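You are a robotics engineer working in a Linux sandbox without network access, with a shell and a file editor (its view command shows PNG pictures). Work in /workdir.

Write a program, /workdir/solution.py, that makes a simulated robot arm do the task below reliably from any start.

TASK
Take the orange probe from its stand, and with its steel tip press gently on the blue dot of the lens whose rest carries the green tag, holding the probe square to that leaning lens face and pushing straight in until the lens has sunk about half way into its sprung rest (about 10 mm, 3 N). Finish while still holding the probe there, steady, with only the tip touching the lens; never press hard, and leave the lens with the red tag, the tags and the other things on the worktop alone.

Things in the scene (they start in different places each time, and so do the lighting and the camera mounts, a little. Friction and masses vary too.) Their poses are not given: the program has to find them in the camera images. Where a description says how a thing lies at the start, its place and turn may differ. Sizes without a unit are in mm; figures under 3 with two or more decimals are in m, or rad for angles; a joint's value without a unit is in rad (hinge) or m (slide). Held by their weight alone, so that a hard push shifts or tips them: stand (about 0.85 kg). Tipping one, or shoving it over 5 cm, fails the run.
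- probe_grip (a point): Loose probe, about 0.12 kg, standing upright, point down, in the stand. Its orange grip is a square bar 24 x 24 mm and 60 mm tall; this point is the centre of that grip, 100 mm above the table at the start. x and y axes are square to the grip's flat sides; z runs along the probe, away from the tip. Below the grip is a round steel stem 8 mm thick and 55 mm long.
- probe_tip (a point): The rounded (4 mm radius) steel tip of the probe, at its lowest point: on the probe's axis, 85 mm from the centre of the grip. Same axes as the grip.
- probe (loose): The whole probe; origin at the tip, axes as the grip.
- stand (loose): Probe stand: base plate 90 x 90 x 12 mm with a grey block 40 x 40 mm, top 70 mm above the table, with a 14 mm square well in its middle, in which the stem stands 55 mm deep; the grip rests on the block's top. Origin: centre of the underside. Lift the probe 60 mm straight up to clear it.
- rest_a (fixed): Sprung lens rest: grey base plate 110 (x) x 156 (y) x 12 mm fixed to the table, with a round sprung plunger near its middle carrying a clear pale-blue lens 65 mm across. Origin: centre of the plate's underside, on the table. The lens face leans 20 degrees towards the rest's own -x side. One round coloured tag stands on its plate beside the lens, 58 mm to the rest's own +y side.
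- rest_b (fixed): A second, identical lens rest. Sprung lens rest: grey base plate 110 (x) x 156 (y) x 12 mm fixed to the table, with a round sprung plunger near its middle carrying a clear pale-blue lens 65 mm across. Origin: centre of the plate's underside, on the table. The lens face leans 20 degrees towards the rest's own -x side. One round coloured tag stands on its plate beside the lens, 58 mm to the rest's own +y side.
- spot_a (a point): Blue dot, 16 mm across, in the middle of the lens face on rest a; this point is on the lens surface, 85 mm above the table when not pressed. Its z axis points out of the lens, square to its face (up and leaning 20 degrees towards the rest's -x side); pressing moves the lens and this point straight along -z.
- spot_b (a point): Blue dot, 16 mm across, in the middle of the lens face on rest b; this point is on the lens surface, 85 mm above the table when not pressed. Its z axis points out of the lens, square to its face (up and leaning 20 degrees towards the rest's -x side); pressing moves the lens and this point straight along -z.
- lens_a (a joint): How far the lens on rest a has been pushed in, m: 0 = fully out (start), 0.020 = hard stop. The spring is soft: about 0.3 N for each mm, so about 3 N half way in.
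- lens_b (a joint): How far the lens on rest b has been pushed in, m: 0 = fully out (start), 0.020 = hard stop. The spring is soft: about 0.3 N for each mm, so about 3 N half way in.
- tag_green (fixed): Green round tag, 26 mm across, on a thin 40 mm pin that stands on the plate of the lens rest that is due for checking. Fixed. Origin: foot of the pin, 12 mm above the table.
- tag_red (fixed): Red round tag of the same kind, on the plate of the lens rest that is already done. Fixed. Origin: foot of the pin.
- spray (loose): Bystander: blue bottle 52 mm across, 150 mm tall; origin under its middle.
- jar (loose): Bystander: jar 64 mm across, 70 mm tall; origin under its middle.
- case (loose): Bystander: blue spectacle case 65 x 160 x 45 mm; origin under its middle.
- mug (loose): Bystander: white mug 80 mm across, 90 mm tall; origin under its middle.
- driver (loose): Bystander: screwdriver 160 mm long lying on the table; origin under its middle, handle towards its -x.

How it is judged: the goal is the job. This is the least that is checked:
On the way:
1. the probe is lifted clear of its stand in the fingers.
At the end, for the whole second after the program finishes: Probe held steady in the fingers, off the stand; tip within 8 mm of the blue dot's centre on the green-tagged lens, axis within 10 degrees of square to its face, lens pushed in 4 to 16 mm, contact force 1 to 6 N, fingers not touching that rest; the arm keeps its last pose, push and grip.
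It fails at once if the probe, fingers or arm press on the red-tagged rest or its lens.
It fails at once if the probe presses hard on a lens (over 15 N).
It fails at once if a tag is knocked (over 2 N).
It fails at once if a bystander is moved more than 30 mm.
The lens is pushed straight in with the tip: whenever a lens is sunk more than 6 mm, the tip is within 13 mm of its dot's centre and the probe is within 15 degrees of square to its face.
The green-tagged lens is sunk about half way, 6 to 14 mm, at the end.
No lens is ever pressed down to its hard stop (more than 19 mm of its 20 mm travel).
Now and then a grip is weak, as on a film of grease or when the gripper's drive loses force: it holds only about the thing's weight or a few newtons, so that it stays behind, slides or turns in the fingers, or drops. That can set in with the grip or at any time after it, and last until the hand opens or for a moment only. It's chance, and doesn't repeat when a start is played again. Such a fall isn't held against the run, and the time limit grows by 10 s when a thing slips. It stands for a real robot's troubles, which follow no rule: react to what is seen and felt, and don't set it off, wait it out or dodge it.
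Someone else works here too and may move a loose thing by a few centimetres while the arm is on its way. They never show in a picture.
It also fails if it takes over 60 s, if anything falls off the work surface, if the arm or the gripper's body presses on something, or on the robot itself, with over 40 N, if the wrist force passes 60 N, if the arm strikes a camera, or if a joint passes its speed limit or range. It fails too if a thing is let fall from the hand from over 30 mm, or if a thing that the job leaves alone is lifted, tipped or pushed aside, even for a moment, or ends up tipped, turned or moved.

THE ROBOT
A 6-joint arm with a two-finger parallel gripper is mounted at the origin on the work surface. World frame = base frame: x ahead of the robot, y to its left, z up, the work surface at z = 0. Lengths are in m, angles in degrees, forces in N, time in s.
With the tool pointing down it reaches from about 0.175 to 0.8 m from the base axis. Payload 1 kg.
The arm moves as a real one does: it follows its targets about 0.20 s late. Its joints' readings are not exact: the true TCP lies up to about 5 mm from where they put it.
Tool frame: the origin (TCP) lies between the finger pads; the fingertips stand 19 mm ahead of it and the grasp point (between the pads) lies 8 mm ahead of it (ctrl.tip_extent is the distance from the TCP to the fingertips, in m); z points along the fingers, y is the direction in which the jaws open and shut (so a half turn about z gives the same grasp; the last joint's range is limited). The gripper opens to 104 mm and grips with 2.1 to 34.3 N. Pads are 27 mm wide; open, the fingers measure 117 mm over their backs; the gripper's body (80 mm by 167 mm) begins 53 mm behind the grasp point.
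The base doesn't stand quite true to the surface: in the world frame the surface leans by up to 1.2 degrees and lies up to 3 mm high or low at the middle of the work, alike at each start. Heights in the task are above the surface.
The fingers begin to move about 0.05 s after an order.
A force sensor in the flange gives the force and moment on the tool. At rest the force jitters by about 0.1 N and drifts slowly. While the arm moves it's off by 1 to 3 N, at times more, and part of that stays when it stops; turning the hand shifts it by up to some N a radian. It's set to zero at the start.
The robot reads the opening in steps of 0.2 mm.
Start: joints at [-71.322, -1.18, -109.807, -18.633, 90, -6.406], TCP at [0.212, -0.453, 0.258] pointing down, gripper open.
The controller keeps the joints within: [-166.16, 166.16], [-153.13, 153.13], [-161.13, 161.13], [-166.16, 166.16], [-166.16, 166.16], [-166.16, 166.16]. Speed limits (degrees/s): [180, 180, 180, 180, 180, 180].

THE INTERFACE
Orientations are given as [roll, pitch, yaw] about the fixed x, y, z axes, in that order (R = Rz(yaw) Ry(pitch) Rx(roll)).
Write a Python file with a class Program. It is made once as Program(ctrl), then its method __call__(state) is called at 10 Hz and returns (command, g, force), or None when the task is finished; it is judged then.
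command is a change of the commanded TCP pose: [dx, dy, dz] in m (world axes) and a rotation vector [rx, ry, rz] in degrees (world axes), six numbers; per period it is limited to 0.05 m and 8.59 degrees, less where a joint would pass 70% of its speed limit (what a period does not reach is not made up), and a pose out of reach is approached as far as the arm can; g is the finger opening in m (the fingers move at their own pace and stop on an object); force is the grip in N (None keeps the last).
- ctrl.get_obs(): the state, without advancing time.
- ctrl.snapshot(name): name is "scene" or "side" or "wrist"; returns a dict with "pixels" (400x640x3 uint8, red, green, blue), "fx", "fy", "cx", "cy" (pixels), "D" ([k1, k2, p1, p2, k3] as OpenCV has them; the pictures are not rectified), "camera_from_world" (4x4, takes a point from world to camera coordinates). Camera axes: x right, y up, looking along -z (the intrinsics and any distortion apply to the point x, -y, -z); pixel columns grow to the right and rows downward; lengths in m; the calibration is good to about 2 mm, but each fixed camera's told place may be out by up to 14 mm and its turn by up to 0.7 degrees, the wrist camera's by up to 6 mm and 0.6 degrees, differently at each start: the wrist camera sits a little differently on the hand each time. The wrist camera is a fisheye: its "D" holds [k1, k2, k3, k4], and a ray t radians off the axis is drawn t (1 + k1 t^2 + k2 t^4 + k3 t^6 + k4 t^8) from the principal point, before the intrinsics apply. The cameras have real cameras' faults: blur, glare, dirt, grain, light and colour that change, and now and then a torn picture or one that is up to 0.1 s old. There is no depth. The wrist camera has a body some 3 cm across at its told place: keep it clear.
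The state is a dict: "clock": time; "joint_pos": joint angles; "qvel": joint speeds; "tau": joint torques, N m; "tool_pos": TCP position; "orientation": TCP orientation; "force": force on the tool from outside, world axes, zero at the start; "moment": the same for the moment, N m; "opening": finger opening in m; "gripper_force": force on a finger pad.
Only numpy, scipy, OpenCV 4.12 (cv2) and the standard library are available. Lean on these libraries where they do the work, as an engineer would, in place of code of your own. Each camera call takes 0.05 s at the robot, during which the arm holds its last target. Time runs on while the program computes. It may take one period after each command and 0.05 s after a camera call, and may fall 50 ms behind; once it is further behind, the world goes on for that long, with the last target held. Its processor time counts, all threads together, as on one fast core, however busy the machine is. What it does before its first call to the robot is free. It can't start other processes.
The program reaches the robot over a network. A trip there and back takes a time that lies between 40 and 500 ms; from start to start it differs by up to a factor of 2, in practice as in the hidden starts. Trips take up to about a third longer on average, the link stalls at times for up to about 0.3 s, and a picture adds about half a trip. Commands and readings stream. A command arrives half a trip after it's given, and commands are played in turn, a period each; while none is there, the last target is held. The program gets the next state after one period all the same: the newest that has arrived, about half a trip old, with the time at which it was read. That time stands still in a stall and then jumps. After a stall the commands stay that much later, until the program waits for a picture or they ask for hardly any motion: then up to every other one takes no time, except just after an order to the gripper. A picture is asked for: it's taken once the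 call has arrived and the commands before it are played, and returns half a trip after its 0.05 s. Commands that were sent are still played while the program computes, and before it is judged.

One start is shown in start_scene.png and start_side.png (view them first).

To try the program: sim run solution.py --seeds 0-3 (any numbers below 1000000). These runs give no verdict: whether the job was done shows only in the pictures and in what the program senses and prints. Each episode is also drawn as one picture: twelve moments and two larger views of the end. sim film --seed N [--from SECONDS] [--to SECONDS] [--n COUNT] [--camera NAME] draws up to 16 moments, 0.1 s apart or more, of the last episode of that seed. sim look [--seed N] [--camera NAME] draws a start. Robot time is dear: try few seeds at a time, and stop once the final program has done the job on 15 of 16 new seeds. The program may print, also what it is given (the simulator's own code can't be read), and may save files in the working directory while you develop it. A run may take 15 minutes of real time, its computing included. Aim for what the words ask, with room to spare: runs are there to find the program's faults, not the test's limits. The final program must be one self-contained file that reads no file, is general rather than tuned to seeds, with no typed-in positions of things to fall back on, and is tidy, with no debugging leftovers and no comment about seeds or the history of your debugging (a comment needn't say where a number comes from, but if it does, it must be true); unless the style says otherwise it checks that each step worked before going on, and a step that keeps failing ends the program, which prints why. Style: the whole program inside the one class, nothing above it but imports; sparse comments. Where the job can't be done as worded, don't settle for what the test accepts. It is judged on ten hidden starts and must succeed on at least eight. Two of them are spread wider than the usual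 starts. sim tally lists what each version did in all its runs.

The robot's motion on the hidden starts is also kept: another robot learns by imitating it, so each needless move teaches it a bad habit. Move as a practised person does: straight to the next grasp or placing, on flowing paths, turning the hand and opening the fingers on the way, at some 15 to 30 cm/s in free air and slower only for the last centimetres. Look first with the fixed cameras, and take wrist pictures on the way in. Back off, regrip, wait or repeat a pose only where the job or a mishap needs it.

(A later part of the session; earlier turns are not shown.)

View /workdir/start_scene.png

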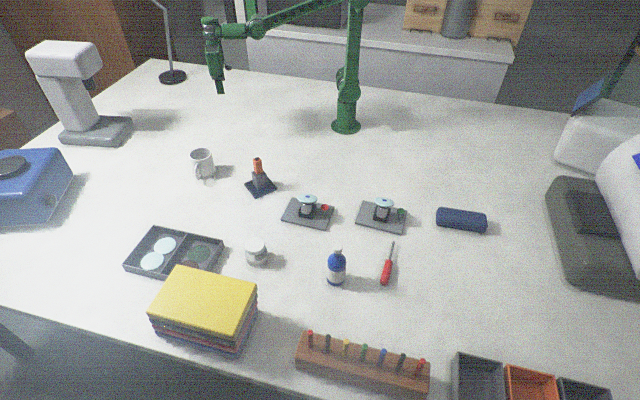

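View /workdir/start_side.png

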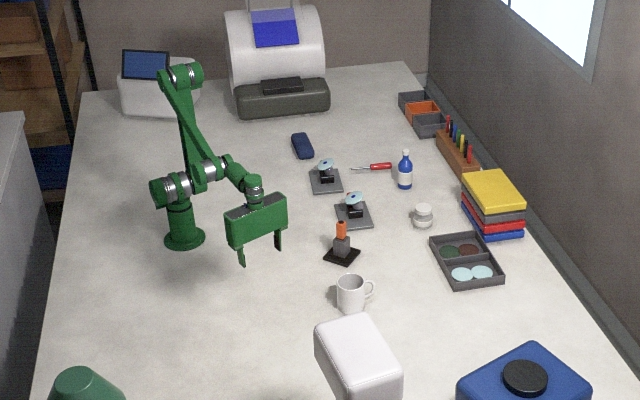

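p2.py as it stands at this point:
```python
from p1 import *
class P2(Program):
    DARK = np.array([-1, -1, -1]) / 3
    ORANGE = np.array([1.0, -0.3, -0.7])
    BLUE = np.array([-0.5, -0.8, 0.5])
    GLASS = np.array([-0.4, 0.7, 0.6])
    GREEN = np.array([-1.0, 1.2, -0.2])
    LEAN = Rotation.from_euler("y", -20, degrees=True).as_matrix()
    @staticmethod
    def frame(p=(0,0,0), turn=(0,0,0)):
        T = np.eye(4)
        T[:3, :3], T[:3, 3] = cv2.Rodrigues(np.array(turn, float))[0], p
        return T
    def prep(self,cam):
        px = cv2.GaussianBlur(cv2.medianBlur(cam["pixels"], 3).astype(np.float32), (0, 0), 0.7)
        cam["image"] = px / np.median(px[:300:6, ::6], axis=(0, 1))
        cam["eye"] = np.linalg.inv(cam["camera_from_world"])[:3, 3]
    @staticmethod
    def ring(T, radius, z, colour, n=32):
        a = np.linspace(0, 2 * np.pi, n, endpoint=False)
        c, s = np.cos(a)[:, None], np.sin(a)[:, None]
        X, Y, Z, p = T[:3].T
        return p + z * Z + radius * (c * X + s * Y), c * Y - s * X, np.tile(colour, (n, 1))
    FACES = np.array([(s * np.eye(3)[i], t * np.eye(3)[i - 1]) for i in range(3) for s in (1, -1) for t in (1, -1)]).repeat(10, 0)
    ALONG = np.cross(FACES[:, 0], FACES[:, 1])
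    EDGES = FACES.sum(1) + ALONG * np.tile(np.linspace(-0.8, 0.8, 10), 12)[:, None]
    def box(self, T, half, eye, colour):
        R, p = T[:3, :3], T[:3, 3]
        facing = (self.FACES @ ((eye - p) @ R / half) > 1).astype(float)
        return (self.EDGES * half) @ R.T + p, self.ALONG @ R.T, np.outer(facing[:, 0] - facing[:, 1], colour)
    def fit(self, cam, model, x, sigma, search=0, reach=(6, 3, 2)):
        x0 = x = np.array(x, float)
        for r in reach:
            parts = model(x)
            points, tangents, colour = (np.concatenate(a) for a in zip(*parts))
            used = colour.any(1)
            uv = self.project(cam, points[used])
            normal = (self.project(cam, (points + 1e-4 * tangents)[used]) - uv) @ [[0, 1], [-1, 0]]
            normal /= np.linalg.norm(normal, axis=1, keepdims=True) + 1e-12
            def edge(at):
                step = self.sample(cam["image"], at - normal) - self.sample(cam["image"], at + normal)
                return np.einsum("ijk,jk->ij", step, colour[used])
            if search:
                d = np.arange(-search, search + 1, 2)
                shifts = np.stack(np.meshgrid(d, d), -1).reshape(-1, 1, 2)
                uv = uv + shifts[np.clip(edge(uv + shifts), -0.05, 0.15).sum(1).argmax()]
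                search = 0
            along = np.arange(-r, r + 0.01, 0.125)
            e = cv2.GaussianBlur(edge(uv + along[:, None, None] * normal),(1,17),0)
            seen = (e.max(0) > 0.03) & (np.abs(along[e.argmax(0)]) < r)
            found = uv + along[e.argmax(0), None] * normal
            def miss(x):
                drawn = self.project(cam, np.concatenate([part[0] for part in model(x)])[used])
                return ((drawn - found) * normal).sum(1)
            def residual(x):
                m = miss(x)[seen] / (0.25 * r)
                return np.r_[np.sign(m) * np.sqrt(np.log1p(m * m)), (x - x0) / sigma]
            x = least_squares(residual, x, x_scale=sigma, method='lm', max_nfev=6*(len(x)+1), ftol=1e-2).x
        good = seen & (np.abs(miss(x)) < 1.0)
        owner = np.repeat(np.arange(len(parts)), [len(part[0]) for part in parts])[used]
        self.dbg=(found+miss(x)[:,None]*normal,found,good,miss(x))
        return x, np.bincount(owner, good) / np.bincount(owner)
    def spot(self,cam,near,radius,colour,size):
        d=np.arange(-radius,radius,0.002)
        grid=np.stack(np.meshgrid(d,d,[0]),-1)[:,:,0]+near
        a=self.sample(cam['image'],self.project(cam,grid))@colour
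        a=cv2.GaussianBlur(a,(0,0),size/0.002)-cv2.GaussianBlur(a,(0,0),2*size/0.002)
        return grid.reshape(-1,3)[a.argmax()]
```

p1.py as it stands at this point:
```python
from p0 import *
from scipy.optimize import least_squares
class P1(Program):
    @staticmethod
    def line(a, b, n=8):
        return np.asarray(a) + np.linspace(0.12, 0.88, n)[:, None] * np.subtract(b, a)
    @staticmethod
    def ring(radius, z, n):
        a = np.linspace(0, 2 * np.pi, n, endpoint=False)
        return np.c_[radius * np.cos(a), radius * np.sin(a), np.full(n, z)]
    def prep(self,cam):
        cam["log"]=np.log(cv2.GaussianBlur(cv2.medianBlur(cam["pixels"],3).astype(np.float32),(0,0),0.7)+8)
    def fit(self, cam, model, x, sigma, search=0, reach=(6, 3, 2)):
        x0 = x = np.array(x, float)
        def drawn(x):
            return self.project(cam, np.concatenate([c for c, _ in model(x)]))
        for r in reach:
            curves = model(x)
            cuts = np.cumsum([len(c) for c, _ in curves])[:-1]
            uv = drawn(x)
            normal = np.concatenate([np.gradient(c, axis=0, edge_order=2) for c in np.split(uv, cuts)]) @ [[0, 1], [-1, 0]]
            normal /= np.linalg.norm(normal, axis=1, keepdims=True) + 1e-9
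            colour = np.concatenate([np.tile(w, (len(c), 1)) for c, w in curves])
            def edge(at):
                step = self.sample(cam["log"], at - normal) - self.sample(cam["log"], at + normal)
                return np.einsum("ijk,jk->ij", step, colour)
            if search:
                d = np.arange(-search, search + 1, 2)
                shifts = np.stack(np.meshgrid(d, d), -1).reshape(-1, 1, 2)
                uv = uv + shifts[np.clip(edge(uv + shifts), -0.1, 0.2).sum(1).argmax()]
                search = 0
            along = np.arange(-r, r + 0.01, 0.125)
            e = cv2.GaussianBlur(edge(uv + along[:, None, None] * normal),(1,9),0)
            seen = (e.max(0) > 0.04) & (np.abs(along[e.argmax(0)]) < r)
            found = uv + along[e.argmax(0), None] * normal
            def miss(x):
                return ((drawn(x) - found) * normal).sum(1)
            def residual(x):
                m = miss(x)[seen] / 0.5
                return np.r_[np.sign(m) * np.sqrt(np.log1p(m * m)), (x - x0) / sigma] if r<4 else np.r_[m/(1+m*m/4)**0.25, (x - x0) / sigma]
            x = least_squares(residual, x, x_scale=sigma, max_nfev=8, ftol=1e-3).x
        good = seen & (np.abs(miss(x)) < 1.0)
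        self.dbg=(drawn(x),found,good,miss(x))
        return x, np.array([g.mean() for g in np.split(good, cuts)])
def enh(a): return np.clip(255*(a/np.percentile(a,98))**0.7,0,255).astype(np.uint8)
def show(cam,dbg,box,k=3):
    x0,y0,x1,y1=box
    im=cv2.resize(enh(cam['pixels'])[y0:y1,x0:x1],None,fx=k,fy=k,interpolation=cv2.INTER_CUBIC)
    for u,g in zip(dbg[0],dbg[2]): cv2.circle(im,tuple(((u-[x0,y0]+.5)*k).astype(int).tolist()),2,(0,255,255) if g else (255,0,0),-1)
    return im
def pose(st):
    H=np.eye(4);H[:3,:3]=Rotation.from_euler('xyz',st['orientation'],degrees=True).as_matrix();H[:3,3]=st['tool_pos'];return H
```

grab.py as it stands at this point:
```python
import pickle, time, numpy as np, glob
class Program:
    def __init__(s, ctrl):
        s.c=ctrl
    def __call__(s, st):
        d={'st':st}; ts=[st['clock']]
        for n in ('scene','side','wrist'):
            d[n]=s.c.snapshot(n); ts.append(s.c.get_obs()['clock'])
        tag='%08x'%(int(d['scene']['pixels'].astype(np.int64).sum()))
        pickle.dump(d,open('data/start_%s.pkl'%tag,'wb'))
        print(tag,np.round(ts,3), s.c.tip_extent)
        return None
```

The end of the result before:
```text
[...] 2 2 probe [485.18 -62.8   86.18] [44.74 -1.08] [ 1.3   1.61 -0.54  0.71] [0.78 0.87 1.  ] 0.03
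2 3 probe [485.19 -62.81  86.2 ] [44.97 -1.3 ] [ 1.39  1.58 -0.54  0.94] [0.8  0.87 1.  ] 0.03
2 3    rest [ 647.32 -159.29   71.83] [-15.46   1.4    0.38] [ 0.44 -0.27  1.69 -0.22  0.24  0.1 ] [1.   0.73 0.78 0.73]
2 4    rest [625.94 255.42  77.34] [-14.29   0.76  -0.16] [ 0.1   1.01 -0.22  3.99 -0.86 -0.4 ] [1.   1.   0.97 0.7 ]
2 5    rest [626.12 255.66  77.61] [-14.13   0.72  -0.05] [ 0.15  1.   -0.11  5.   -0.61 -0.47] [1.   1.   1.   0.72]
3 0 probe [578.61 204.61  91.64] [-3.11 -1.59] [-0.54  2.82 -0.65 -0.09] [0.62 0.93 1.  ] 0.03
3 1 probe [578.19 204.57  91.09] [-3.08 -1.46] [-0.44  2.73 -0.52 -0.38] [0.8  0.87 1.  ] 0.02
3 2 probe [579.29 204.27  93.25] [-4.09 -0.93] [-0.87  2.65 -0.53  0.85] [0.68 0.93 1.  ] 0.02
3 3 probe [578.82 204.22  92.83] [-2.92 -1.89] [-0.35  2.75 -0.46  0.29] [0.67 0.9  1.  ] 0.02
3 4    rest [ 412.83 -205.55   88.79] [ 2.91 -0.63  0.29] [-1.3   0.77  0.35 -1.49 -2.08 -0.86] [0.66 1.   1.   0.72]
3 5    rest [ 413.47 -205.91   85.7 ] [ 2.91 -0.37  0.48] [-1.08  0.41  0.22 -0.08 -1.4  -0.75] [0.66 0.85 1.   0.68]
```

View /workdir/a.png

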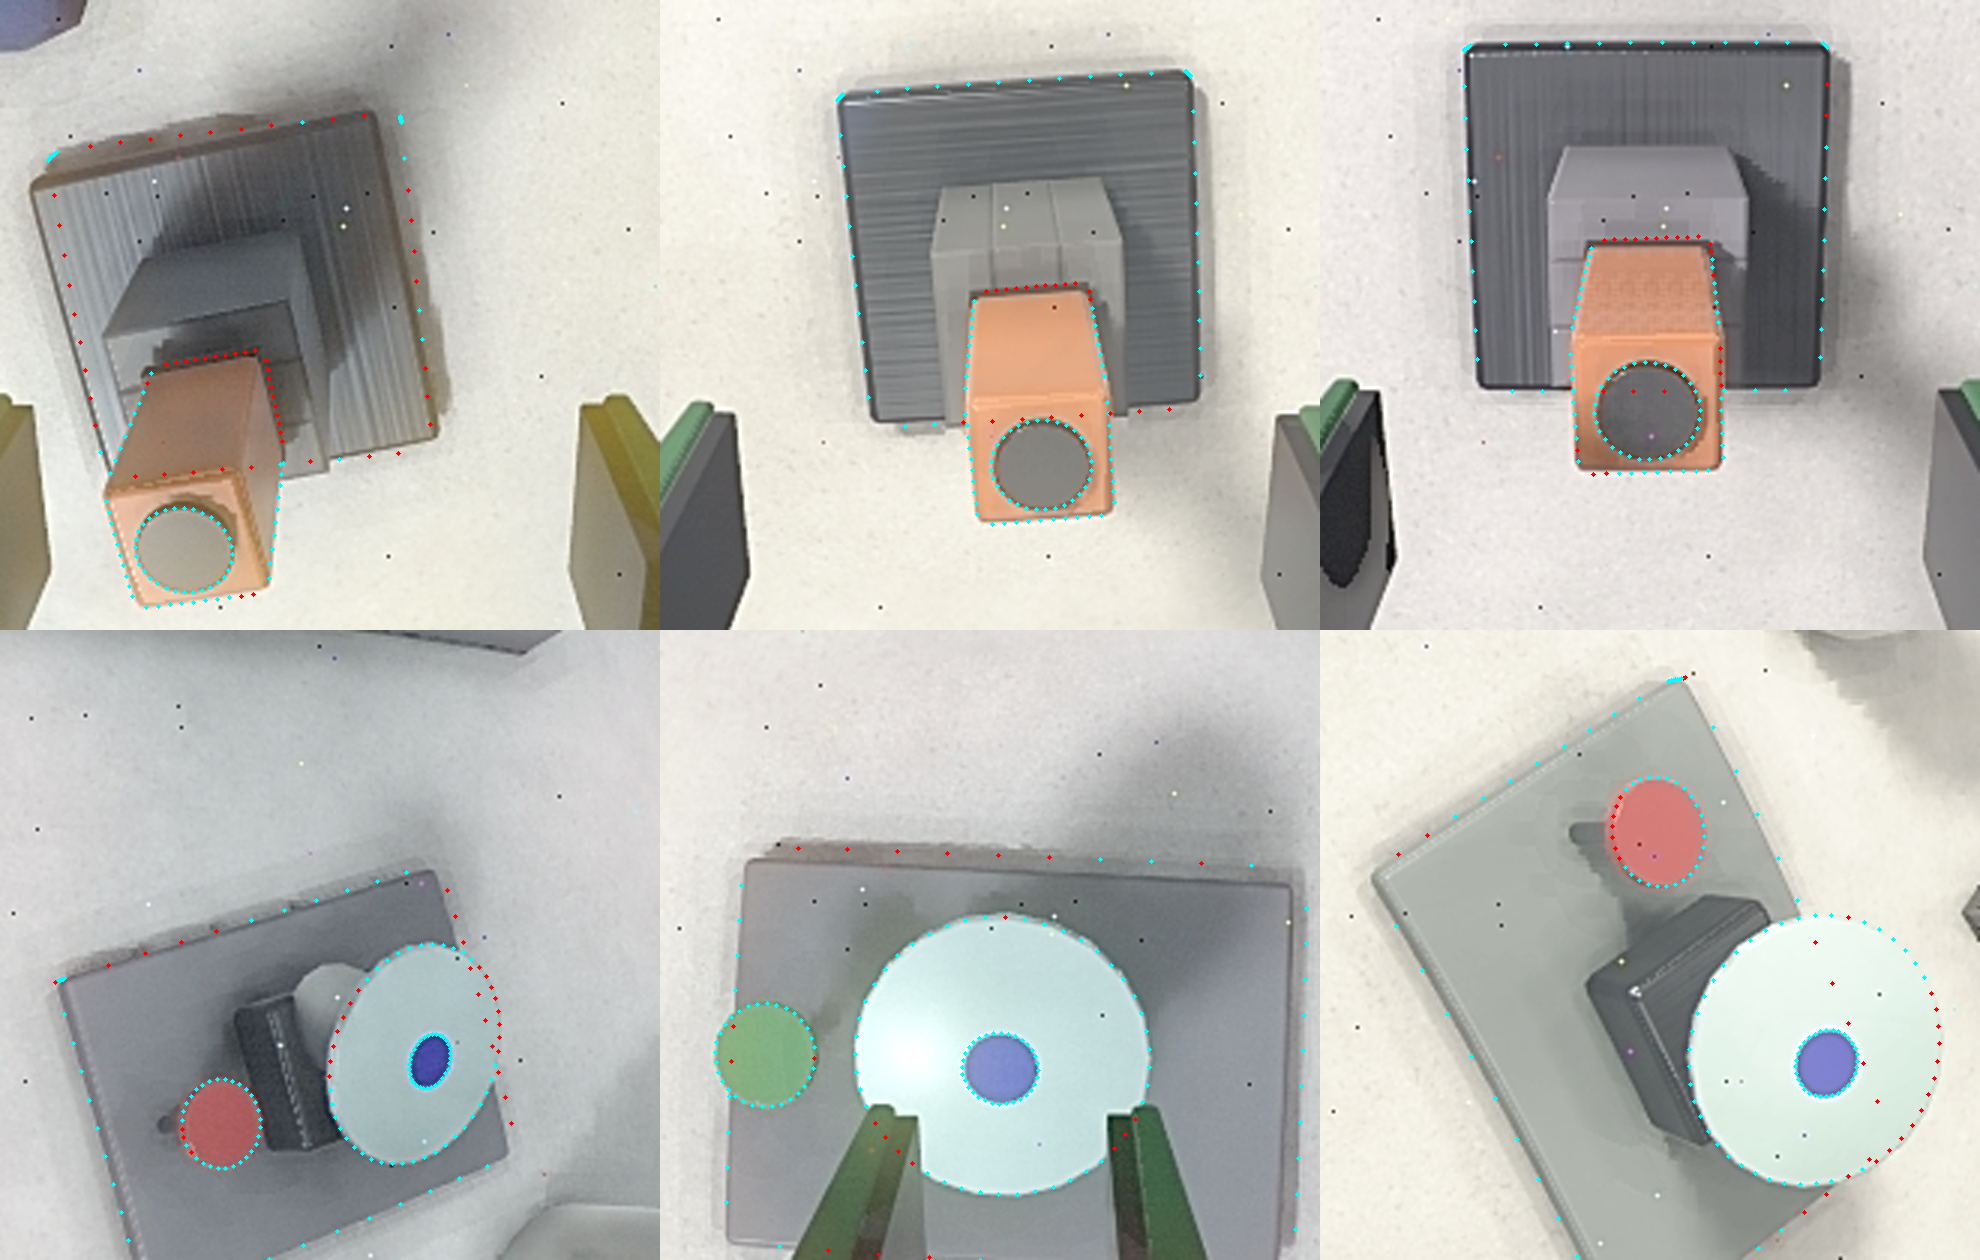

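```bash
cd /workdir; python3 - <<'E'
p0=open('p0.py').read()
p2=open('p2.py').read().split('class P2(Program):\n')[1]
open('ex2.py','w').write('from scipy.optimize import least_squares\n'+p0+p2+'''
    def __init__(s, ctrl):
        s.c=ctrl; s.gen=None; s.log=[]; s.pics=[]; s.fix=np.eye(4)
    def __call__(s, st):
        s.st=st
        if s.gen is None:
            s.sync(st); s.g=0.104; s.gen=s.run()
        c=next(s.gen,None)
        s.log.append((st,s.p.copy(),s.R.as_matrix()))
        if c is None:
            import pickle; pickle.dump((s.log,s.pics),open('data/ex2_%d.pkl'%(s.id),'wb'));print(s.id)
        return c
    def sync(s,st): s.p=st['tool_pos'].copy(); s.R=Rotation.from_euler('xyz',st['orientation'],degrees=True)
    def move(s,p,R,T):
        p0,R0=s.p,s.R; w=(R*R0.inv()).as_rotvec(); n=int(T*10)
        for i in range(1,n+1):
            t=i/n;u=t**2*(3-2*t)
            q=p0+(p-p0)*u;Q=Rotation.from_rotvec(w*u)*R0
            c=np.r_[q-s.p,(Q*s.R.inv()).as_rotvec(degrees=True)];s.p,s.R=q,Q
            yield c,s.g,25
    def pic(s,name,n=5):
        for i in range(n): yield np.zeros(6),s.g,25
        c=s.c.snapshot('wrist');st=s.c.get_obs();s.sync(st)
        c['hand']=np.linalg.inv(c['camera_from_world'])@s.told
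        c['camera_from_world']=s.told@s.fix@np.linalg.inv(c['hand'])
        s.pics.append((name,dict(c),st));s.prep(c);return c
    def run(s):
        p,r=s.survey(s.c.snapshot('scene'))
        c=s.c.snapshot('wrist');st=s.c.get_obs();s.sync(st)
        s.told=c['camera_from_world']=c['camera_from_world']@s.frame(s.p,s.R.as_rotvec());s.prep(c)
        h=st['opening']/2;w=.0122
        E=np.array([[[w,h,.019],[-w,h,.019]],[[-w,h,.019],[-w,h,-.005]],[[.0135,h+.0083,-.025],[.0135,h+.0056,.019]]]);E=np.r_[E,E[:,::-1]*[1,-1,1]]
        tan=(E[:,1]-E[:,0]).repeat(12,0);pts=E[:,0].repeat(12,0)+tan*np.tile(np.linspace(.1,.9,12),6)[:,None]
        F=lambda x:s.frame(c['eye']+x[:3],x[3:])@s.frame(-c['eye'])
        x,q=s.fit(c,lambda x:[(pts@F(x)[:3,:3].T+F(x)[:3,3],tan,np.tile(s.DARK,(72,1)))],np.zeros(6),np.full(6,.003),search=28)
        s.fix=F(x);print(x*1e3,q)
        xy,yaw=p[0][1:3]; s.id=int(xy[0]*1000)
        r=max(r[:2],key=lambda a:a[5][0])
        D=lambda y,t=0:Rotation.from_euler('xyz',[np.pi,t,y])
        s.g=0.08
        yield from s.move(np.r_[xy,0.19]+D(yaw).apply([0,.04,0]),D(yaw),3)
        yield from s.pic('p')
        yield from s.move(np.r_[xy,0.19]-D(yaw).apply([0,.04,0]),D(yaw),.8)
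        yield from s.pic('p')
        yield from s.move(np.r_[xy,0.19],D(yaw),.6)
        c=yield from s.pic('p')
        p=s.spot(c,np.r_[xy,.11],.07,s.ORANGE,.01)-[0,0,.01]
        def model(x):
            T=s.frame(x[:3],[0,0,x[3]])
            return [s.box(T@s.frame([0,0,.003]),np.array([.012,.012,.027]),c['eye'],s.ORANGE),s.ring(T,.0085,.032,-s.ORANGE)]
        x,q=s.fit(c,model,np.r_[p,yaw],np.r_[.02,.02,.001,.3],search=12,reach=(8,5,3,2));print(x,q)
        yield from s.move(np.r_[x[:2],.16],D(x[3]),.6)
        yield from s.move(np.r_[x[:2],.1],D(x[3]),.8)
        yield from s.pic('g')
        s.g=0
        yield from s.pic('g',8)
        yield from s.move(np.r_[x[:2],.25],D(x[3]),1.2)
        yield from s.pic('h')
        R=D(r[2],-np.radians(20))
        for y,T in((.05,2),(-.05,.9),(0,.7)):
            yield from s.move(np.r_[r[1],0.085]-R.apply([0,y,.13]),R,T)
            c=yield from s.pic('r')
        p=s.spot(c,np.r_[r[1],.085],.05,np.array([-.5,-.5,1]),.005)
        def model(x):
            T=s.frame(x[:3],[0,0,x[3]]);L=T@s.frame(turn=[0,-np.radians(20),0])
            return [s.ring(L,.008,0,s.BLUE),s.ring(L,.0322,-.005,s.GLASS,48),s.ring(T@s.frame([0,.058,-.031]),.0127,0,s.GREEN),s.box(T@s.frame([0,0,-.079]),np.array([.055,.078,.006]),c['eye'],s.DARK)]
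        x,q=s.fit(c,model,np.r_[p,r[2]],np.r_[.02,.02,.01,.3],reach=(10,5,3,2));print(x,q)
        if q[1]<.3: return
        R=D(x[3],-np.radians(20))
        for d in (.015,.005,0,-.004,-.008,-.012):
            yield from s.move(x[:3]-R.apply([0,0,.085+d]),R,.6)
            yield from s.pic('d')
''')
E
sim run ex2.py --seeds 1-4
```

```text
seed 1: ran (30.42 s, 0.13 s of it while the program computed)
  peaks (forces smoothed over 0.04 s; joint_speed as a share of its limit): {'wrist_N': 2.24, 'joint_speed': 0.36}
  printed:
    [-1.73116552 -3.63606321 -0.93387602  3.67265105 -2.74521706 -3.08162945] [1.]
    [0.45754133 0.35548792 0.09551276 0.33097553] [0.66666667 0.65625   ]
    [ 0.58820754 -0.10707836  0.07989388 -0.05070417] [0.40625 0.625   0.9375  0.225  ]
    494
seed 2: ran (29.99 s, 0.15 s of it while the program computed)
  peaks (forces smoothed over 0.04 s; joint_speed as a share of its limit): {'wrist_N': 4.69, 'joint_speed': 0.42}
  printed:
    [-3.90005001  0.74356436  0.66532152 -3.3563761  -1.67875418  3.3401424 ] [1.]
    [ 0.48982902 -0.05742302  0.09358418  0.79856432] [0.66666667 0.90625   ]
    [ 0.62999804  0.25625035  0.08330948 -0.24368596] [1.      0.875   0.96875 0.3    ]
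    497
seed 3: ran (31.2 s, 0.15 s of it while the program computed)
  peaks (forces smoothed over 0.04 s; joint_speed as a share of its limit): {'wrist_N': 2.56, 'joint_speed': 0.28}
  printed:
    [ 0.94558449  0.47188235 -2.70225908  2.95872765 -2.27227804 -2.33950111] [1.]
    [ 0.58040079  0.20389214  0.09517659 -0.02771669] [0.63333333 0.75      ]
    [ 0.41404679 -0.20560117  0.07736093  0.04564105] [0.375      0.58333333 0.90625    0.225     ]
    587
seed 4: ran (33.02 s, 0.14 s of it while the program computed)
  peaks (forces smoothed over 0.04 s; joint_speed as a share of its limit): {'wrist_N': 2.46, 'joint_speed': 0.23}
  printed:
    [ 1.58903448  0.2985073   4.44239324  3.27095556 -1.60349241 -4.79671844] [1.]
    [0.49374657 0.1122311  0.09441669 0.54300691] [0.65 0.75]
    [ 0.52636601 -0.20062654  0.07659455 -0.1941198 ] [1.     0.875  0.9375 0.275 ]
    497
seed 1 drawn, picture: /workdir/pics/film_19_1.png
seed 2 drawn, picture: /workdir/pics/film_19_2.png
seed 3 drawn, picture: /workdir/pics/film_19_3.png
seed 4 drawn, picture: /workdir/pics/film_19_4.png
4 run
```

```bash
cd /workdir; cat > v4.py <<'E'
import pickle
from p2 import *
np.set_printoptions(precision=2,suppress=True,linewidth=200)
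rows=[]
for k in (494,587,497):
    log,pics=pickle.load(open(f'data/ex2_{k}.pkl','rb'))
    for n,c,st in pics:
        H=pose(st);print(k,n,st['tool_pos']*1e3,'F',st['force']@H[:3,:3],'M',st['moment']@H[:3,:3],'%.1f %.1f'%(st['opening']*1e3,st['gripper_force']))
    rows.append(np.hstack([cv2.resize(enh(pics[j][1]['pixels'])[120:390,210:410],None,fx=2.4,fy=2.4,interpolation=cv2.INTER_CUBIC) for j in(3,5,8,14)]))
cv2.imwrite('a.png',np.vstack(rows)[...,::-1])
E
python3 v4.py
```

View /workdir/a.png

View /workdir/pics/film_19_2.png

```text
494 p [500.29 309.   193.41] F [ 1.46 -4.42  0.25] M [ 0.04 -0.   -0.07] 80.0 0.0
494 p [487.15 390.38 190.01] F [ 1.57 -4.61 -0.08] M [ 0.04 -0.   -0.09] 80.0 0.0
494 p [493.05 352.42 189.98] F [ 2.12 -3.85 -0.19] M [ 0.02  0.03 -0.08] 80.0 0.0
494 g [458.45 354.23 100.13] F [ 2.72 -4.36 -0.23] M [ 0.04  0.02 -0.08] 80.0 0.0
494 g [458.48 354.22 100.06] F [ 3.49 -4.85 -0.88] M [ 0.11  0.04 -0.08] 24.0 24.8
494 h [457.39 355.41 249.66] F [ 3.31 -4.77  0.91] M [ 0.03  0.03 -0.09] 24.0 24.8
494 r [566.67 -50.92 207.45] F [ 0.05 -3.78  0.45] M [ 0.03 -0.24 -0.06] 24.0 24.8
494 r [ 566.68 -152.25  207.18] F [ 0.73 -3.32  0.37] M [ 0.03 -0.23 -0.05] 24.0 24.8
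494 r [ 566.33 -102.91  207.13] F [-0.12 -3.27  0.69] M [ 0.03 -0.25 -0.08] 24.0 24.8
494 d [ 554.11 -105.22  173.96] F [ 0.65 -3.85  0.1 ] M [ 0.05 -0.23 -0.06] 24.0 24.8
494 d [ 557.41 -105.5   164.36] F [ 0.39 -4.68 -0.32] M [ 0.03 -0.22 -0.08] 24.0 24.8
494 d [ 559.19 -105.62  159.79] F [ 0.01 -4.1   0.24] M [ 0.02 -0.23 -0.07] 24.0 24.8
494 d [ 560.57 -105.68  156.06] F [ 0.53 -4.48 -0.14] M [ 0.04 -0.24 -0.07] 24.0 24.8
494 d [ 561.95 -105.72  152.3 ] F [-0.15 -3.91 -1.09] M [ 0.07 -0.24 -0.07] 24.0 24.8
494 d [ 563.3  -105.76  148.52] F [ 0.46 -4.11 -2.26] M [ 0.09 -0.22 -0.06] 24.0 24.8
587 p [582.88 161.54 193.44] F [-2.18  0.26  0.11] M [ 0.   -0.04 -0.  ] 80.0 0.0
587 p [590.53 243.84 190.01] F [-1.    0.1  -0.17] M [ 0.01  0.   -0.02] 80.0 0.0
587 p [586.52 205.59 189.99] F [-1.41  0.84  0.18] M [ 0.01 -0.03  0.03] 80.0 0.0
587 g [580.95 202.27 100.12] F [-1.76  0.54  0.7 ] M [ 0.   -0.02  0.  ] 80.0 0.0
587 g [580.92 202.21 100.03] F [-1.49  0.23  0.56] M [ 0.   -0.04  0.01] 24.0 24.8
587 h [580.27 204.08 249.78] F [-1.25 -0.13  2.14] M [ 0.03 -0.01  0.01] 24.0 24.8
587 r [ 386.   -153.67  207.49] F [-2.14 -0.32  1.57] M [ 0.04 -0.26 -0.  ] 24.0 24.8
587 r [ 393.8  -255.52  207.03] F [-2.03 -0.4   1.77] M [ 0.03 -0.27  0.  ] 24.0 24.8
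587 r [ 389.35 -205.5   207.14] F [-2.34  0.14  1.16] M [ 0.03 -0.26  0.01] 24.0 24.8
587 d [ 379.93 -207.11  171.41] F [-1.39 -0.05  0.97] M [ 0.   -0.26 -0.  ] 24.0 24.8
587 d [ 383.27 -206.99  161.87] F [-1.19  0.02  1.63] M [ 0.02 -0.25  0.  ] 24.0 24.8
587 d [ 385.   -206.93  157.23] F [-1.94  0.1   1.34] M [ 0.01 -0.26  0.01] 24.0 24.8
587 d [ 386.42 -206.9   153.56] F [-1.9  -0.28  0.53] M [ 0.04 -0.27  0.  ] 24.0 24.8
587 d [ 387.77 -206.79  149.75] F [-2.09  0.96 -0.83] M [ 0.07 -0.22  0.01] 24.0 24.8
587 d [ 389.12 -206.69  145.94] F [-1.26 -0.68 -2.42] M [ 0.14 -0.14 -0.01] 24.0 24.8
497 p [516.35  76.78 193.43] F [ 4.05  2.44 -0.13] M [-0.05  0.13 -0.06] 80.0 0.0
497 p [477.12 148.63 190.05] F [ 4.18  3.77 -0.42] M [-0.09  0.13 -0.06] 80.0 0.0
497 p [496.69 114.93 189.94] F [ 4.02  3.38 -0.09] M [-0.09  0.13 -0.07] 80.0 0.0
497 g [494.   111.38 100.09] F [ 3.97  2.03 -0.53] M [-0.05  0.11 -0.04] 80.0 0.0
497 g [493.98 111.28 100.  ] F [ 4.45  2.96 -1.02] M [-0.09  0.15 -0.07] 24.0 24.8
497 h [493.66 112.34 249.85] F [4.31 2.69 1.37] M [-0.06  0.14 -0.06] 24.0 24.8
497 r [ 483.07 -149.71  207.36] F [ 2.09 -0.12  1.76] M [ 0.03 -0.16 -0.01] 23.8 18.1
497 r [ 465.77 -248.16  207.12] F [ 1.33 -0.45  1.7 ] M [ 0.03 -0.19 -0.01] 23.8 18.1
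497 r [ 473.83 -200.05  207.15] F [1.18 0.68 1.17] M [ 0.   -0.21 -0.01] 23.8 18.1
497 d [ 492.83 -193.96  170.63] F [2.1  0.28 1.5 ] M [ 0.   -0.19 -0.03] 23.8 18.1
497 d [ 496.18 -194.67  161.13] F [ 1.67 -0.04  1.85] M [ 0.02 -0.17 -0.01] 23.8 18.1
497 d [ 497.89 -195.04  156.56] F [ 1.9  -0.48  0.92] M [ 0.03 -0.17 -0.  ] 23.8 18.1
497 d [ 499.2  -195.26  152.72] F [ 2.02  0.27 -0.25] M [ 0.05 -0.17 -0.02] 23.8 18.1
497 d [ 500.5  -195.51  148.89] F [ 1.13 -0.19 -0.63] M [ 0.09 -0.19 -0.03] 23.8 18.1
497 d [ 501.83 -195.83  145.15] F [ 0.56  0.15 -1.45] M [ 0.1  -0.29 -0.01] 23.8 25.0
```

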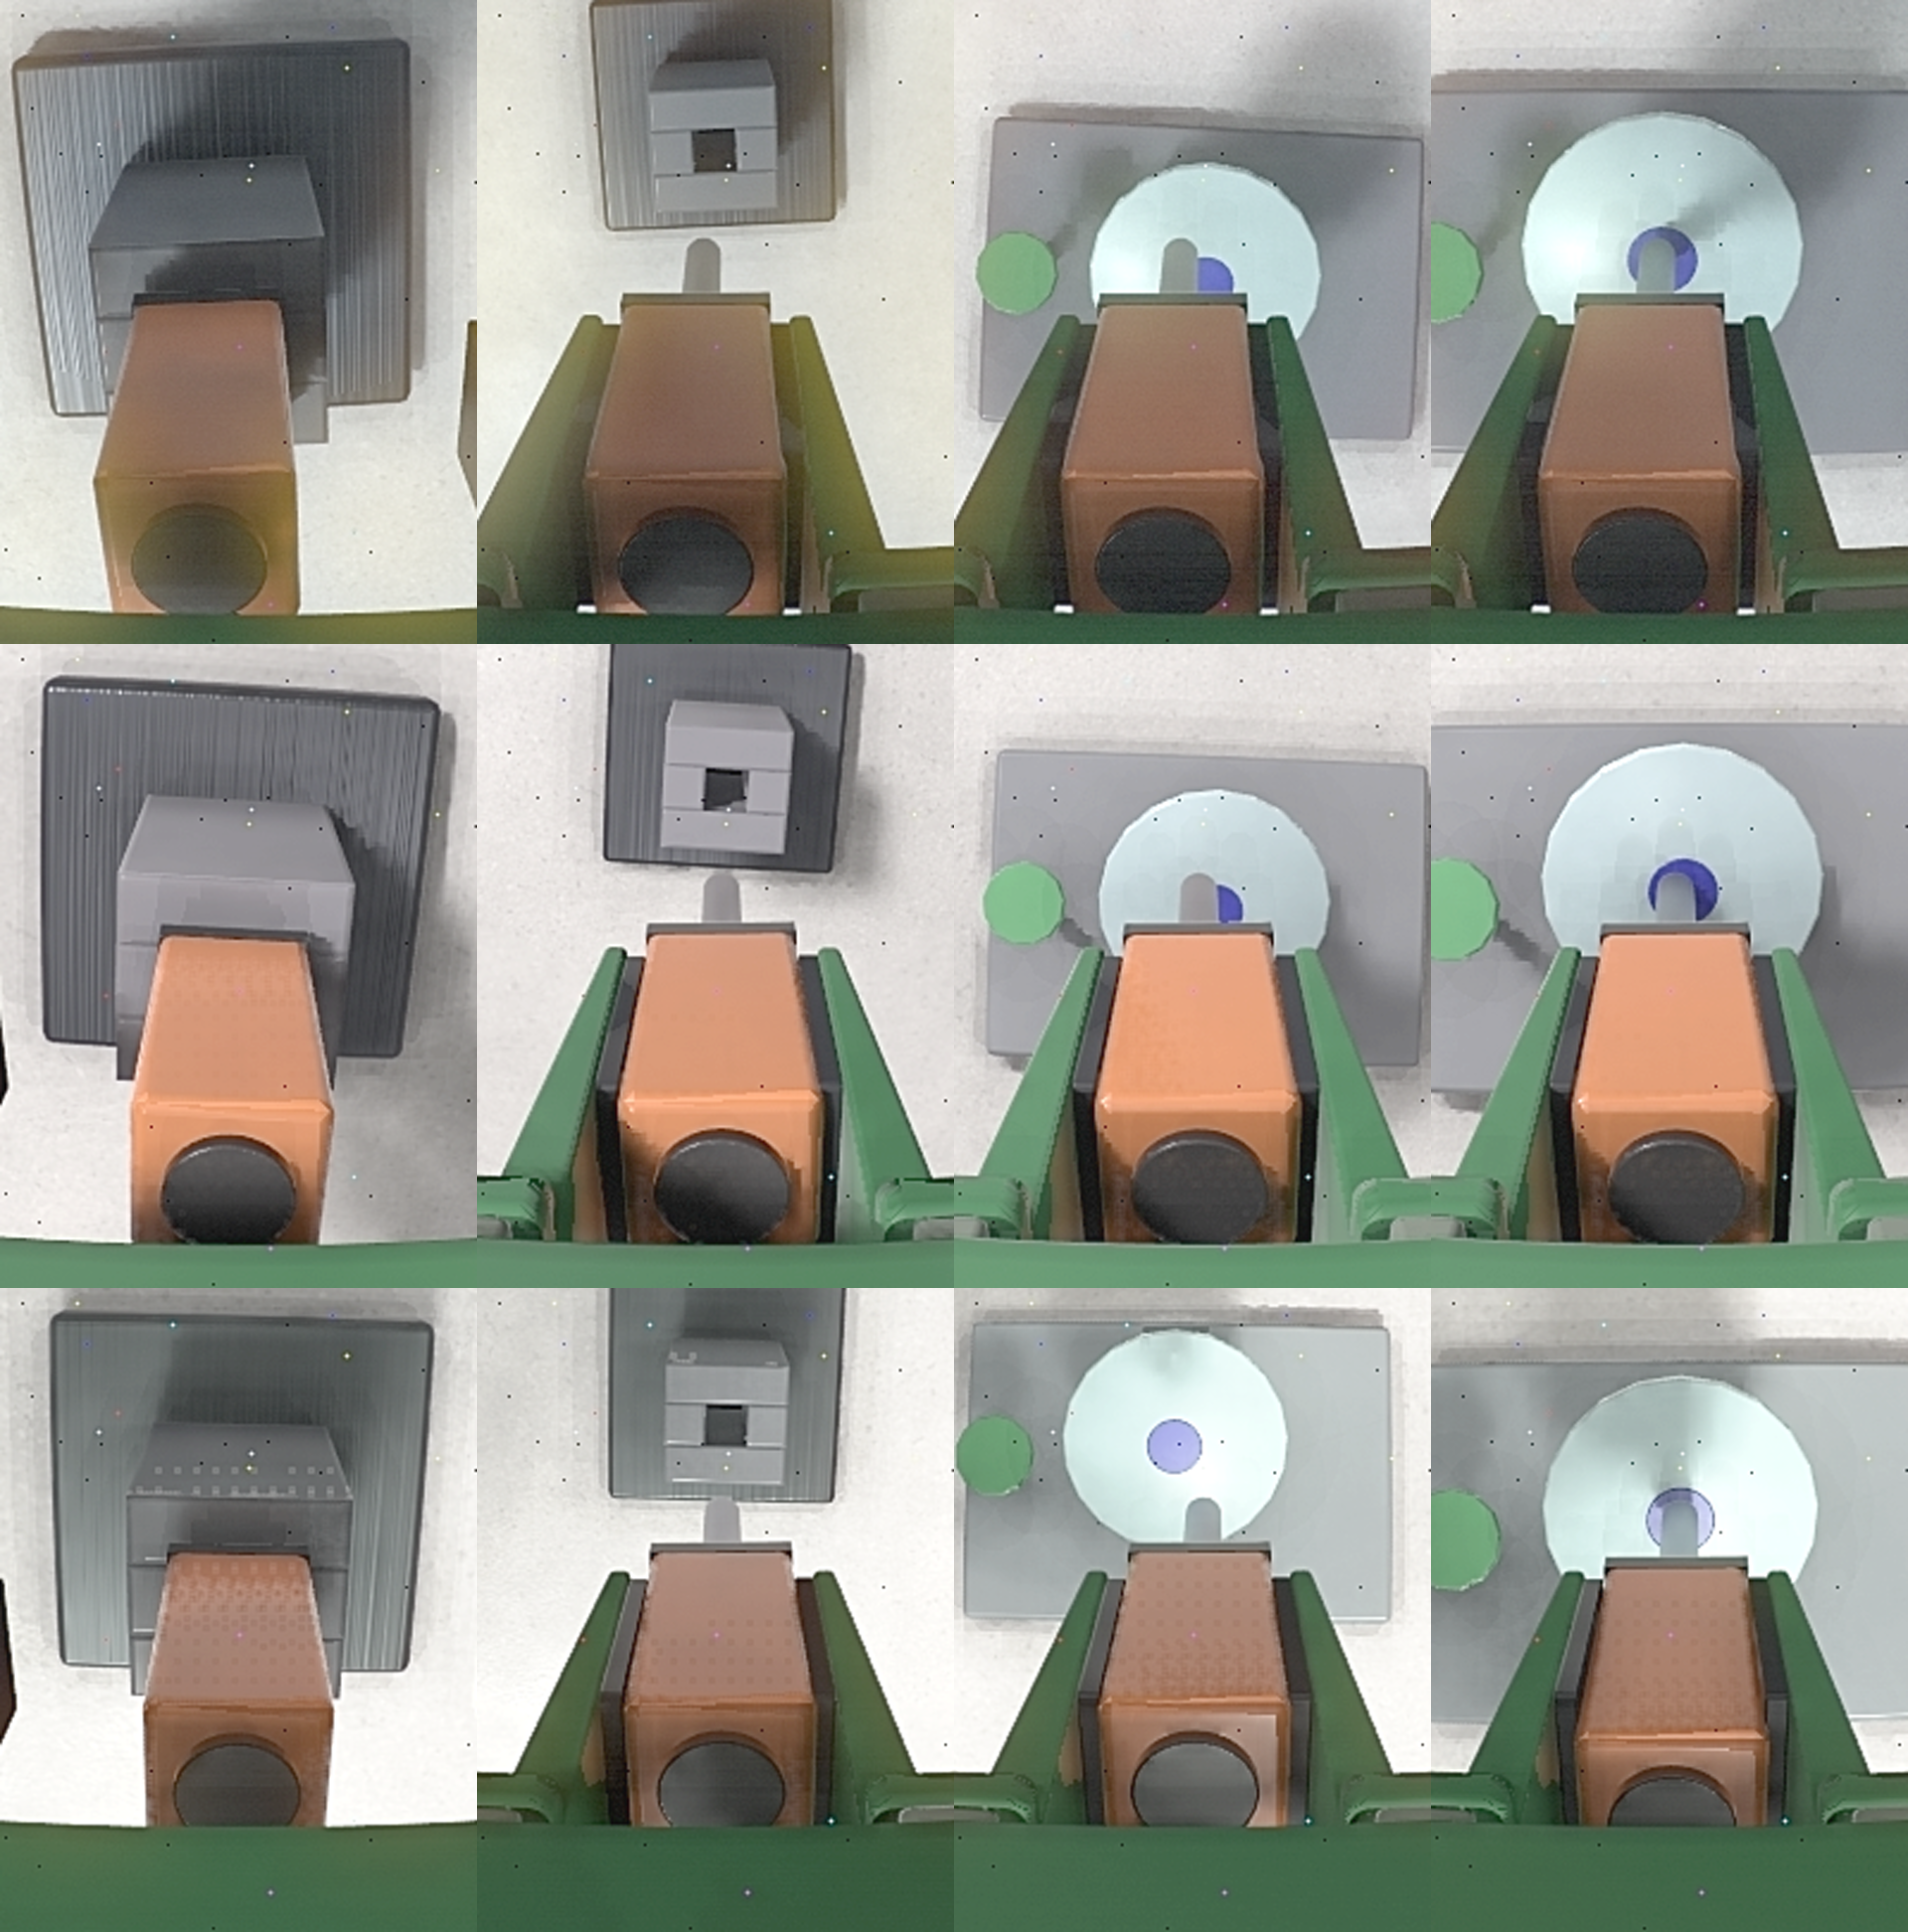

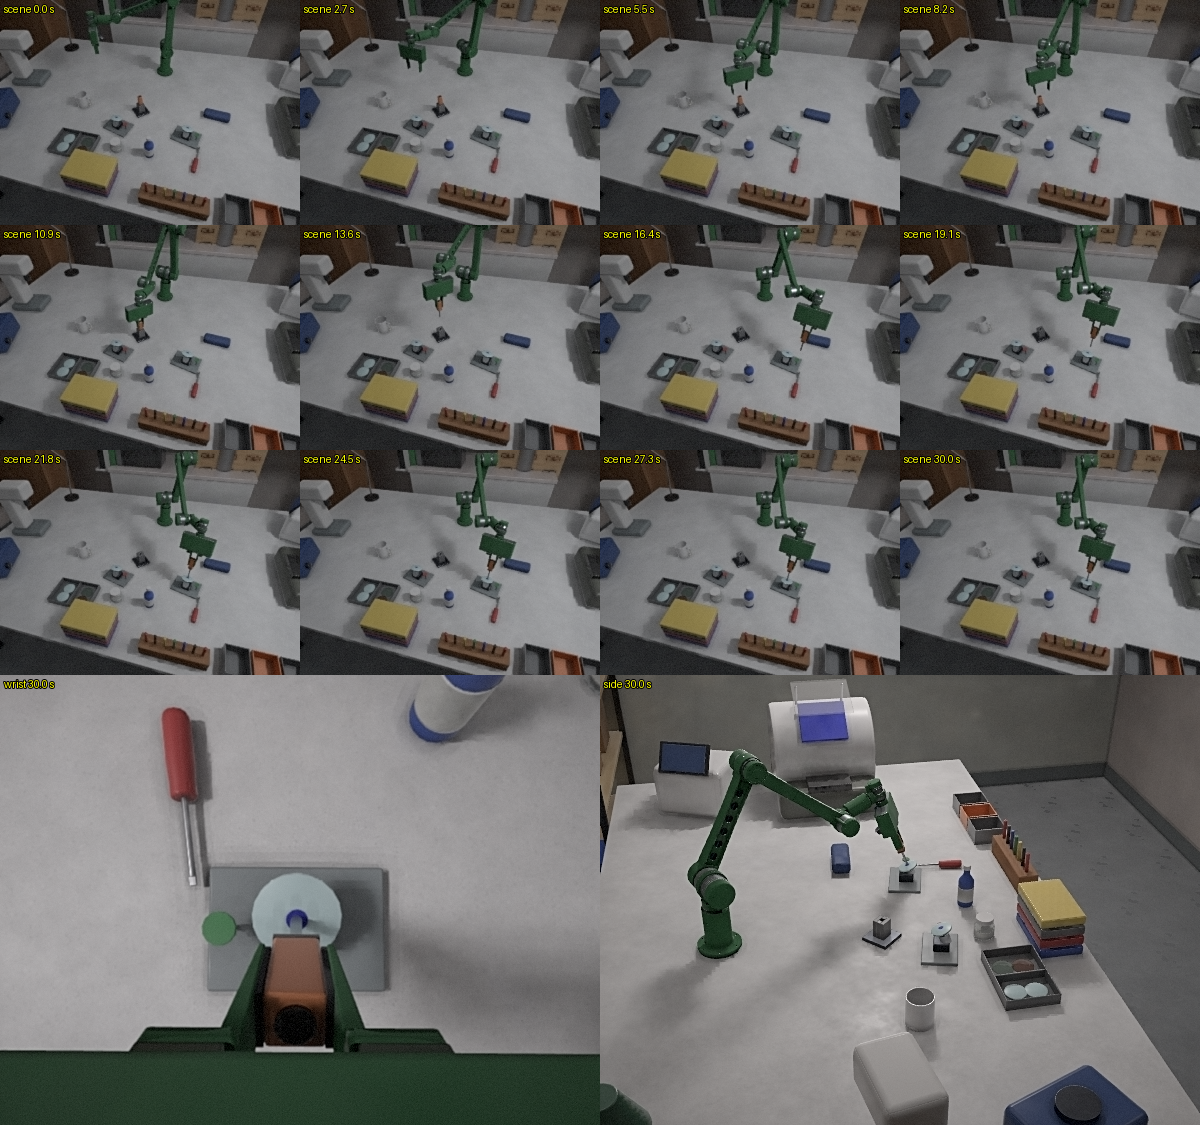

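```bash
cd /workdir; sed -i 's/self.dbg=(found+miss(x)\[:,None\]\*normal,found,good,miss(x))/self.dbg=(found+miss(x)[:,None]*normal,found,good,miss(x),normal,used)/' p2.py; cat > t3.py <<'E'
import pickle
from p2 import *
np.set_printoptions(precision=2,suppress=True,linewidth=200)
P=P2()
log,pics=pickle.load(open('data/ex2_497.pkl','rb'));last=None
for st,p,R in log:
    k=(round(st['gripper_force'],1),round(st['opening']*1e3,1))
    if k!=last and st['clock']>10: print('%.2f'%st['clock'],k,st['tool_pos']*1e3)
    last=k
def probe(c,x,g):
    T=P.frame(x[:3],[x[4],x[5],0])@P.frame(turn=[0,0,x[3]])
    return [P.box(T@P.frame([0,0,.0015+g[0]]),np.array([.012+g[1],.012+g[1],.0285-g[0]]),c['eye'],P.ORANGE),P.ring(T,.0085+g[2],.031+g[3],-P.ORANGE)]
def rest(c,x,g):
    T=P.frame(x[:3],[x[4],x[5],0])@P.frame(turn=[0,0,x[3]]);L=T@P.frame(turn=[0,-np.radians(20),0])
    return [P.ring(L,.008+g[6],0,P.BLUE),P.ring(L,.0325+g[0],-.005+g[1],P.GLASS,96),P.ring(T@P.frame([g[2],.058+g[7],-.031+g[3]]),.013+g[5],0,P.GREEN),P.box(T@P.frame([g[4],0,-.079]),np.array([.055,.078,.006]),c['eye'],P.DARK)]
for k in (494,587,497):
    log,pics=pickle.load(open(f'data/ex2_{k}.pkl','rb'))
    for name,mod,idx,ng in(('probe',probe,(0,1,2,3),4),('rest',rest,(6,7,8,9,10),8)):
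        H=pose(pics[3 if name=='probe' else 11][2]);x0=np.r_[H[:3,3]+(H[:3,2]*.085 if name=='rest' else [0,0,-.005]),np.arctan2(H[1,0],H[0,0]),0,0]
        obs=[]
        for j in idx:
            c=pics[j][1];P.prep(c)
            x,q=P.fit(c,lambda x:mod(c,x,x[6:]),np.r_[x0,np.zeros(ng)],np.r_[.02,.02,.01,.3,.01,.01,[.0007]*ng],reach=(5,3,2,2))
            obs.append((c,P.dbg));print('   ',x[:3]*1e3,np.degrees(x[3:6]),x[6:]*1e3,q)
        def res(x): return np.concatenate([((P.project(c,np.concatenate([a[0] for a in mod(c,x,x[6:])])[d[5]])-d[1])*d[4]).sum(1)[d[2]] for c,d in obs]+[x[4:6]/.01,x[6:]/.005])
        r=least_squares(res,np.r_[x0,np.zeros(ng)],loss='soft_l1',f_scale=.3,x_scale=.01);x=r.x
        print(k,name,x[:3]*1e3,np.degrees(x[3:6]),'g',x[6:]*1e3,r.fun.std())
        if name=='rest':
            print('   tcp to dot',np.array([(x[:3]-pics[j][2]['tool_pos'])@H[:3,2] for j in range(9,15)])*1e3)
E
python3 t3.py
```

```text
11.48 (0.0, 76.6) [493.96 111.37 100.02]
11.58 (0.0, 53.4) [493.96 111.37 100.02]
11.67 (0.0, 30.1) [493.96 111.37 100.01]
11.76 (24.8, 24.0) [493.99 111.26 100.01]
15.55 (21.2, 23.8) [493.46  96.9  248.05]
15.65 (18.1, 23.8) [493.    86.34 246.08]
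30.68 (25.0, 23.8) [ 501.03 -195.62  147.1 ]
    [453.5  357.8   89.34] [21.78  0.4  -0.38] [ 0.27 -0.09 -0.08  1.21] [0.7  0.56]
    [453.33 353.3   87.29] [21.29  0.6   0.56] [0.72 0.49 0.23 1.46] [0.93 0.88]
    [454.32 355.5   90.47] [21.26  0.08 -0.22] [ 0.13 -0.19 -0.19  1.09] [0.97 0.94]
    [455.55 354.86  92.85] [20.87  0.64  0.24] [ 0.23  0.36  0.12 -0.51] [0.8  0.38]
494 probe [459.46 355.82  98.78] [20.69  0.63  0.44] g [ 1.9  -0.34 -0.38  1.51] 0.9382904506662233
    [ 588.35 -106.51   80.17] [-2.85  0.    0.26] [-0.63  0.07  0.41 -0.02  1.34 -0.53 -0.31  0.03] [1.   0.99 0.75 0.53]
    [ 588.5  -108.77   84.91] [-3.2  -0.28  0.67] [-1.03  0.79 -0.07  0.15 -1.08 -0.78 -0.31  0.51] [1.   0.71 1.   0.55]
    [ 588.53 -107.18   82.26] [-3.08 -0.26  0.77] [-1.01 -0.38 -0.11  0.   -0.71 -0.64 -0.25  0.14] [0.47 0.65 1.   0.62]
    [ 588.28 -107.32   79.94] [-3.07  0.    0.01] [-0.74 -0.08 -0.18  0.06  0.53 -0.59 -0.2   0.37] [0.81 0.74 1.   0.55]
    [ 588.42 -107.32   79.97] [-3.06 -0.02  0.77] [-0.72 -0.41  0.13  0.08 -0.5  -0.52 -0.2   0.42] [0.84 0.72 1.   0.68]
494 rest [ 588.33 -107.19   78.19] [-2.9   0.11  1.87] g [-0.45 -0.74  0.96  0.99  1.91 -0.52 -0.18  0.56] 0.5789347021061177
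   tcp to dot [101.72  91.56  86.65  82.68  78.68  74.66]
    [577.02 207.11  86.38] [-5.47  0.58  0.08] [0.46 0.04 0.24 0.64] [0.95 0.97]
    [577.55 203.42  89.01] [-5.47  1.17  0.62] [ 0.26 -0.18  0.08  1.21] [0.98 1.  ]
    [576.23 205.    84.91] [-4.65  1.25  0.55] [0.66 0.32 0.02 1.51] [1.   0.91]
    [577.54 204.72  91.36] [-5.25  0.99  0.38] [0.3  0.24 0.36 0.02] [0.8  0.47]
587 probe [580.38 204.61  95.5 ] [-5.19  1.22  0.95] g [ 1.19 -0.34 -0.27  1.42] 0.6559848800671383
    [ 413.79 -204.84   80.84] [2.47 0.03 1.27] [-0.87 -1.47  0.57 -0.03  0.08 -0.57 -0.43 -0.93] [1.   0.94 0.69 0.7 ]
    [ 414.26 -206.99   79.41] [2.82 0.35 0.4 ] [-0.39 -0.28  0.16  0.21 -0.62 -0.63 -0.34  0.66] [1.   0.77 0.97 0.47]
    [ 414.41 -205.79   82.36] [ 2.69 -0.42  0.9 ] [-1.19 -0.29  0.15 -0.05 -0.79 -0.82 -0.33 -0.11] [0.5  0.68 1.   0.72]
    [ 413.83 -206.15   81.35] [ 2.61 -0.4   0.74] [-1.05 -0.97  0.48 -0.03 -0.78 -0.74 -0.3  -0.06] [0.81 0.78 1.   0.68]
    [ 413.98 -206.28   81.67] [ 2.73 -0.43  0.66] [-1.16 -1.11  0.52 -0.04 -0.91 -0.75 -0.37 -0.07] [0.81 0.7  1.   0.65]
587 rest [ 413.9  -206.08   76.73] [2.74 0.03 2.38] g [-0.29 -2.52  1.49  1.59  2.61 -0.61 -0.28  0.28] 0.7397656986357629
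   tcp to dot [100.6   90.49  85.53  81.6   77.56  73.52]
    [490.98 112.75  88.12] [29.45  0.5  -0.04] [ 0.19 -0.24 -0.12  0.87] [0.97 0.97]
    [492.53 110.87  89.58] [29.13  0.69  0.86] [ 0.15 -0.23 -0.14  1.11] [0.93 0.94]
    [491.25 111.39  87.12] [29.56  0.72  0.74] [ 0.48  0.06 -0.11  1.87] [0.97 1.  ]
    [490.9  111.    89.34] [29.11  1.17  0.01] [ 0.28  0.25 -0.06  0.93] [0.77 0.59]
497 probe [493.67 112.63  94.37] [29.14  0.59  1.  ] g [ 0.86 -0.38 -0.44  2.01] 0.44973603099888126
    [ 526.86 -201.51   71.05] [-11.11   1.58   0.48] [ 0.06  0.55  0.26  0.02 -0.12 -0.3   0.01  0.24] [1.  1.  1.  0.7]
    [ 527.08 -200.23   71.44] [-10.98   0.96   0.47] [ 0.11  0.1   0.42  0.4  -0.11 -0.33 -0.06  1.01] [1.  1.  1.  0.6]
    [ 527.01 -200.8    70.67] [-10.92   1.22   0.47] [ 0.1   0.05  0.3   0.21 -0.39 -0.31  0.01  0.9 ] [1.   0.92 1.   0.65]
    [ 527.   -201.05   70.45] [-10.98   1.21   0.3 ] [ 0.26 -0.07  0.03  0.18  0.02 -0.29  0.1   0.98] [0.81 0.71 0.97 0.62]
    [ 527.08 -201.08   70.26] [-11.05   1.2    0.36] [ 0.28 -0.18 -0.08  0.23  0.11 -0.22  0.09  1.16] [0.81 0.66 1.   0.57]
497 rest [ 527.   -201.03   72.61] [-10.9    1.38   0.38] g [-0.17  1.28 -0.16  4.08 -0.35 -0.55 -0.02 -0.31] 0.4309090614989922
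   tcp to dot [104.05  93.95  89.05  84.99  80.94  76.96]
```

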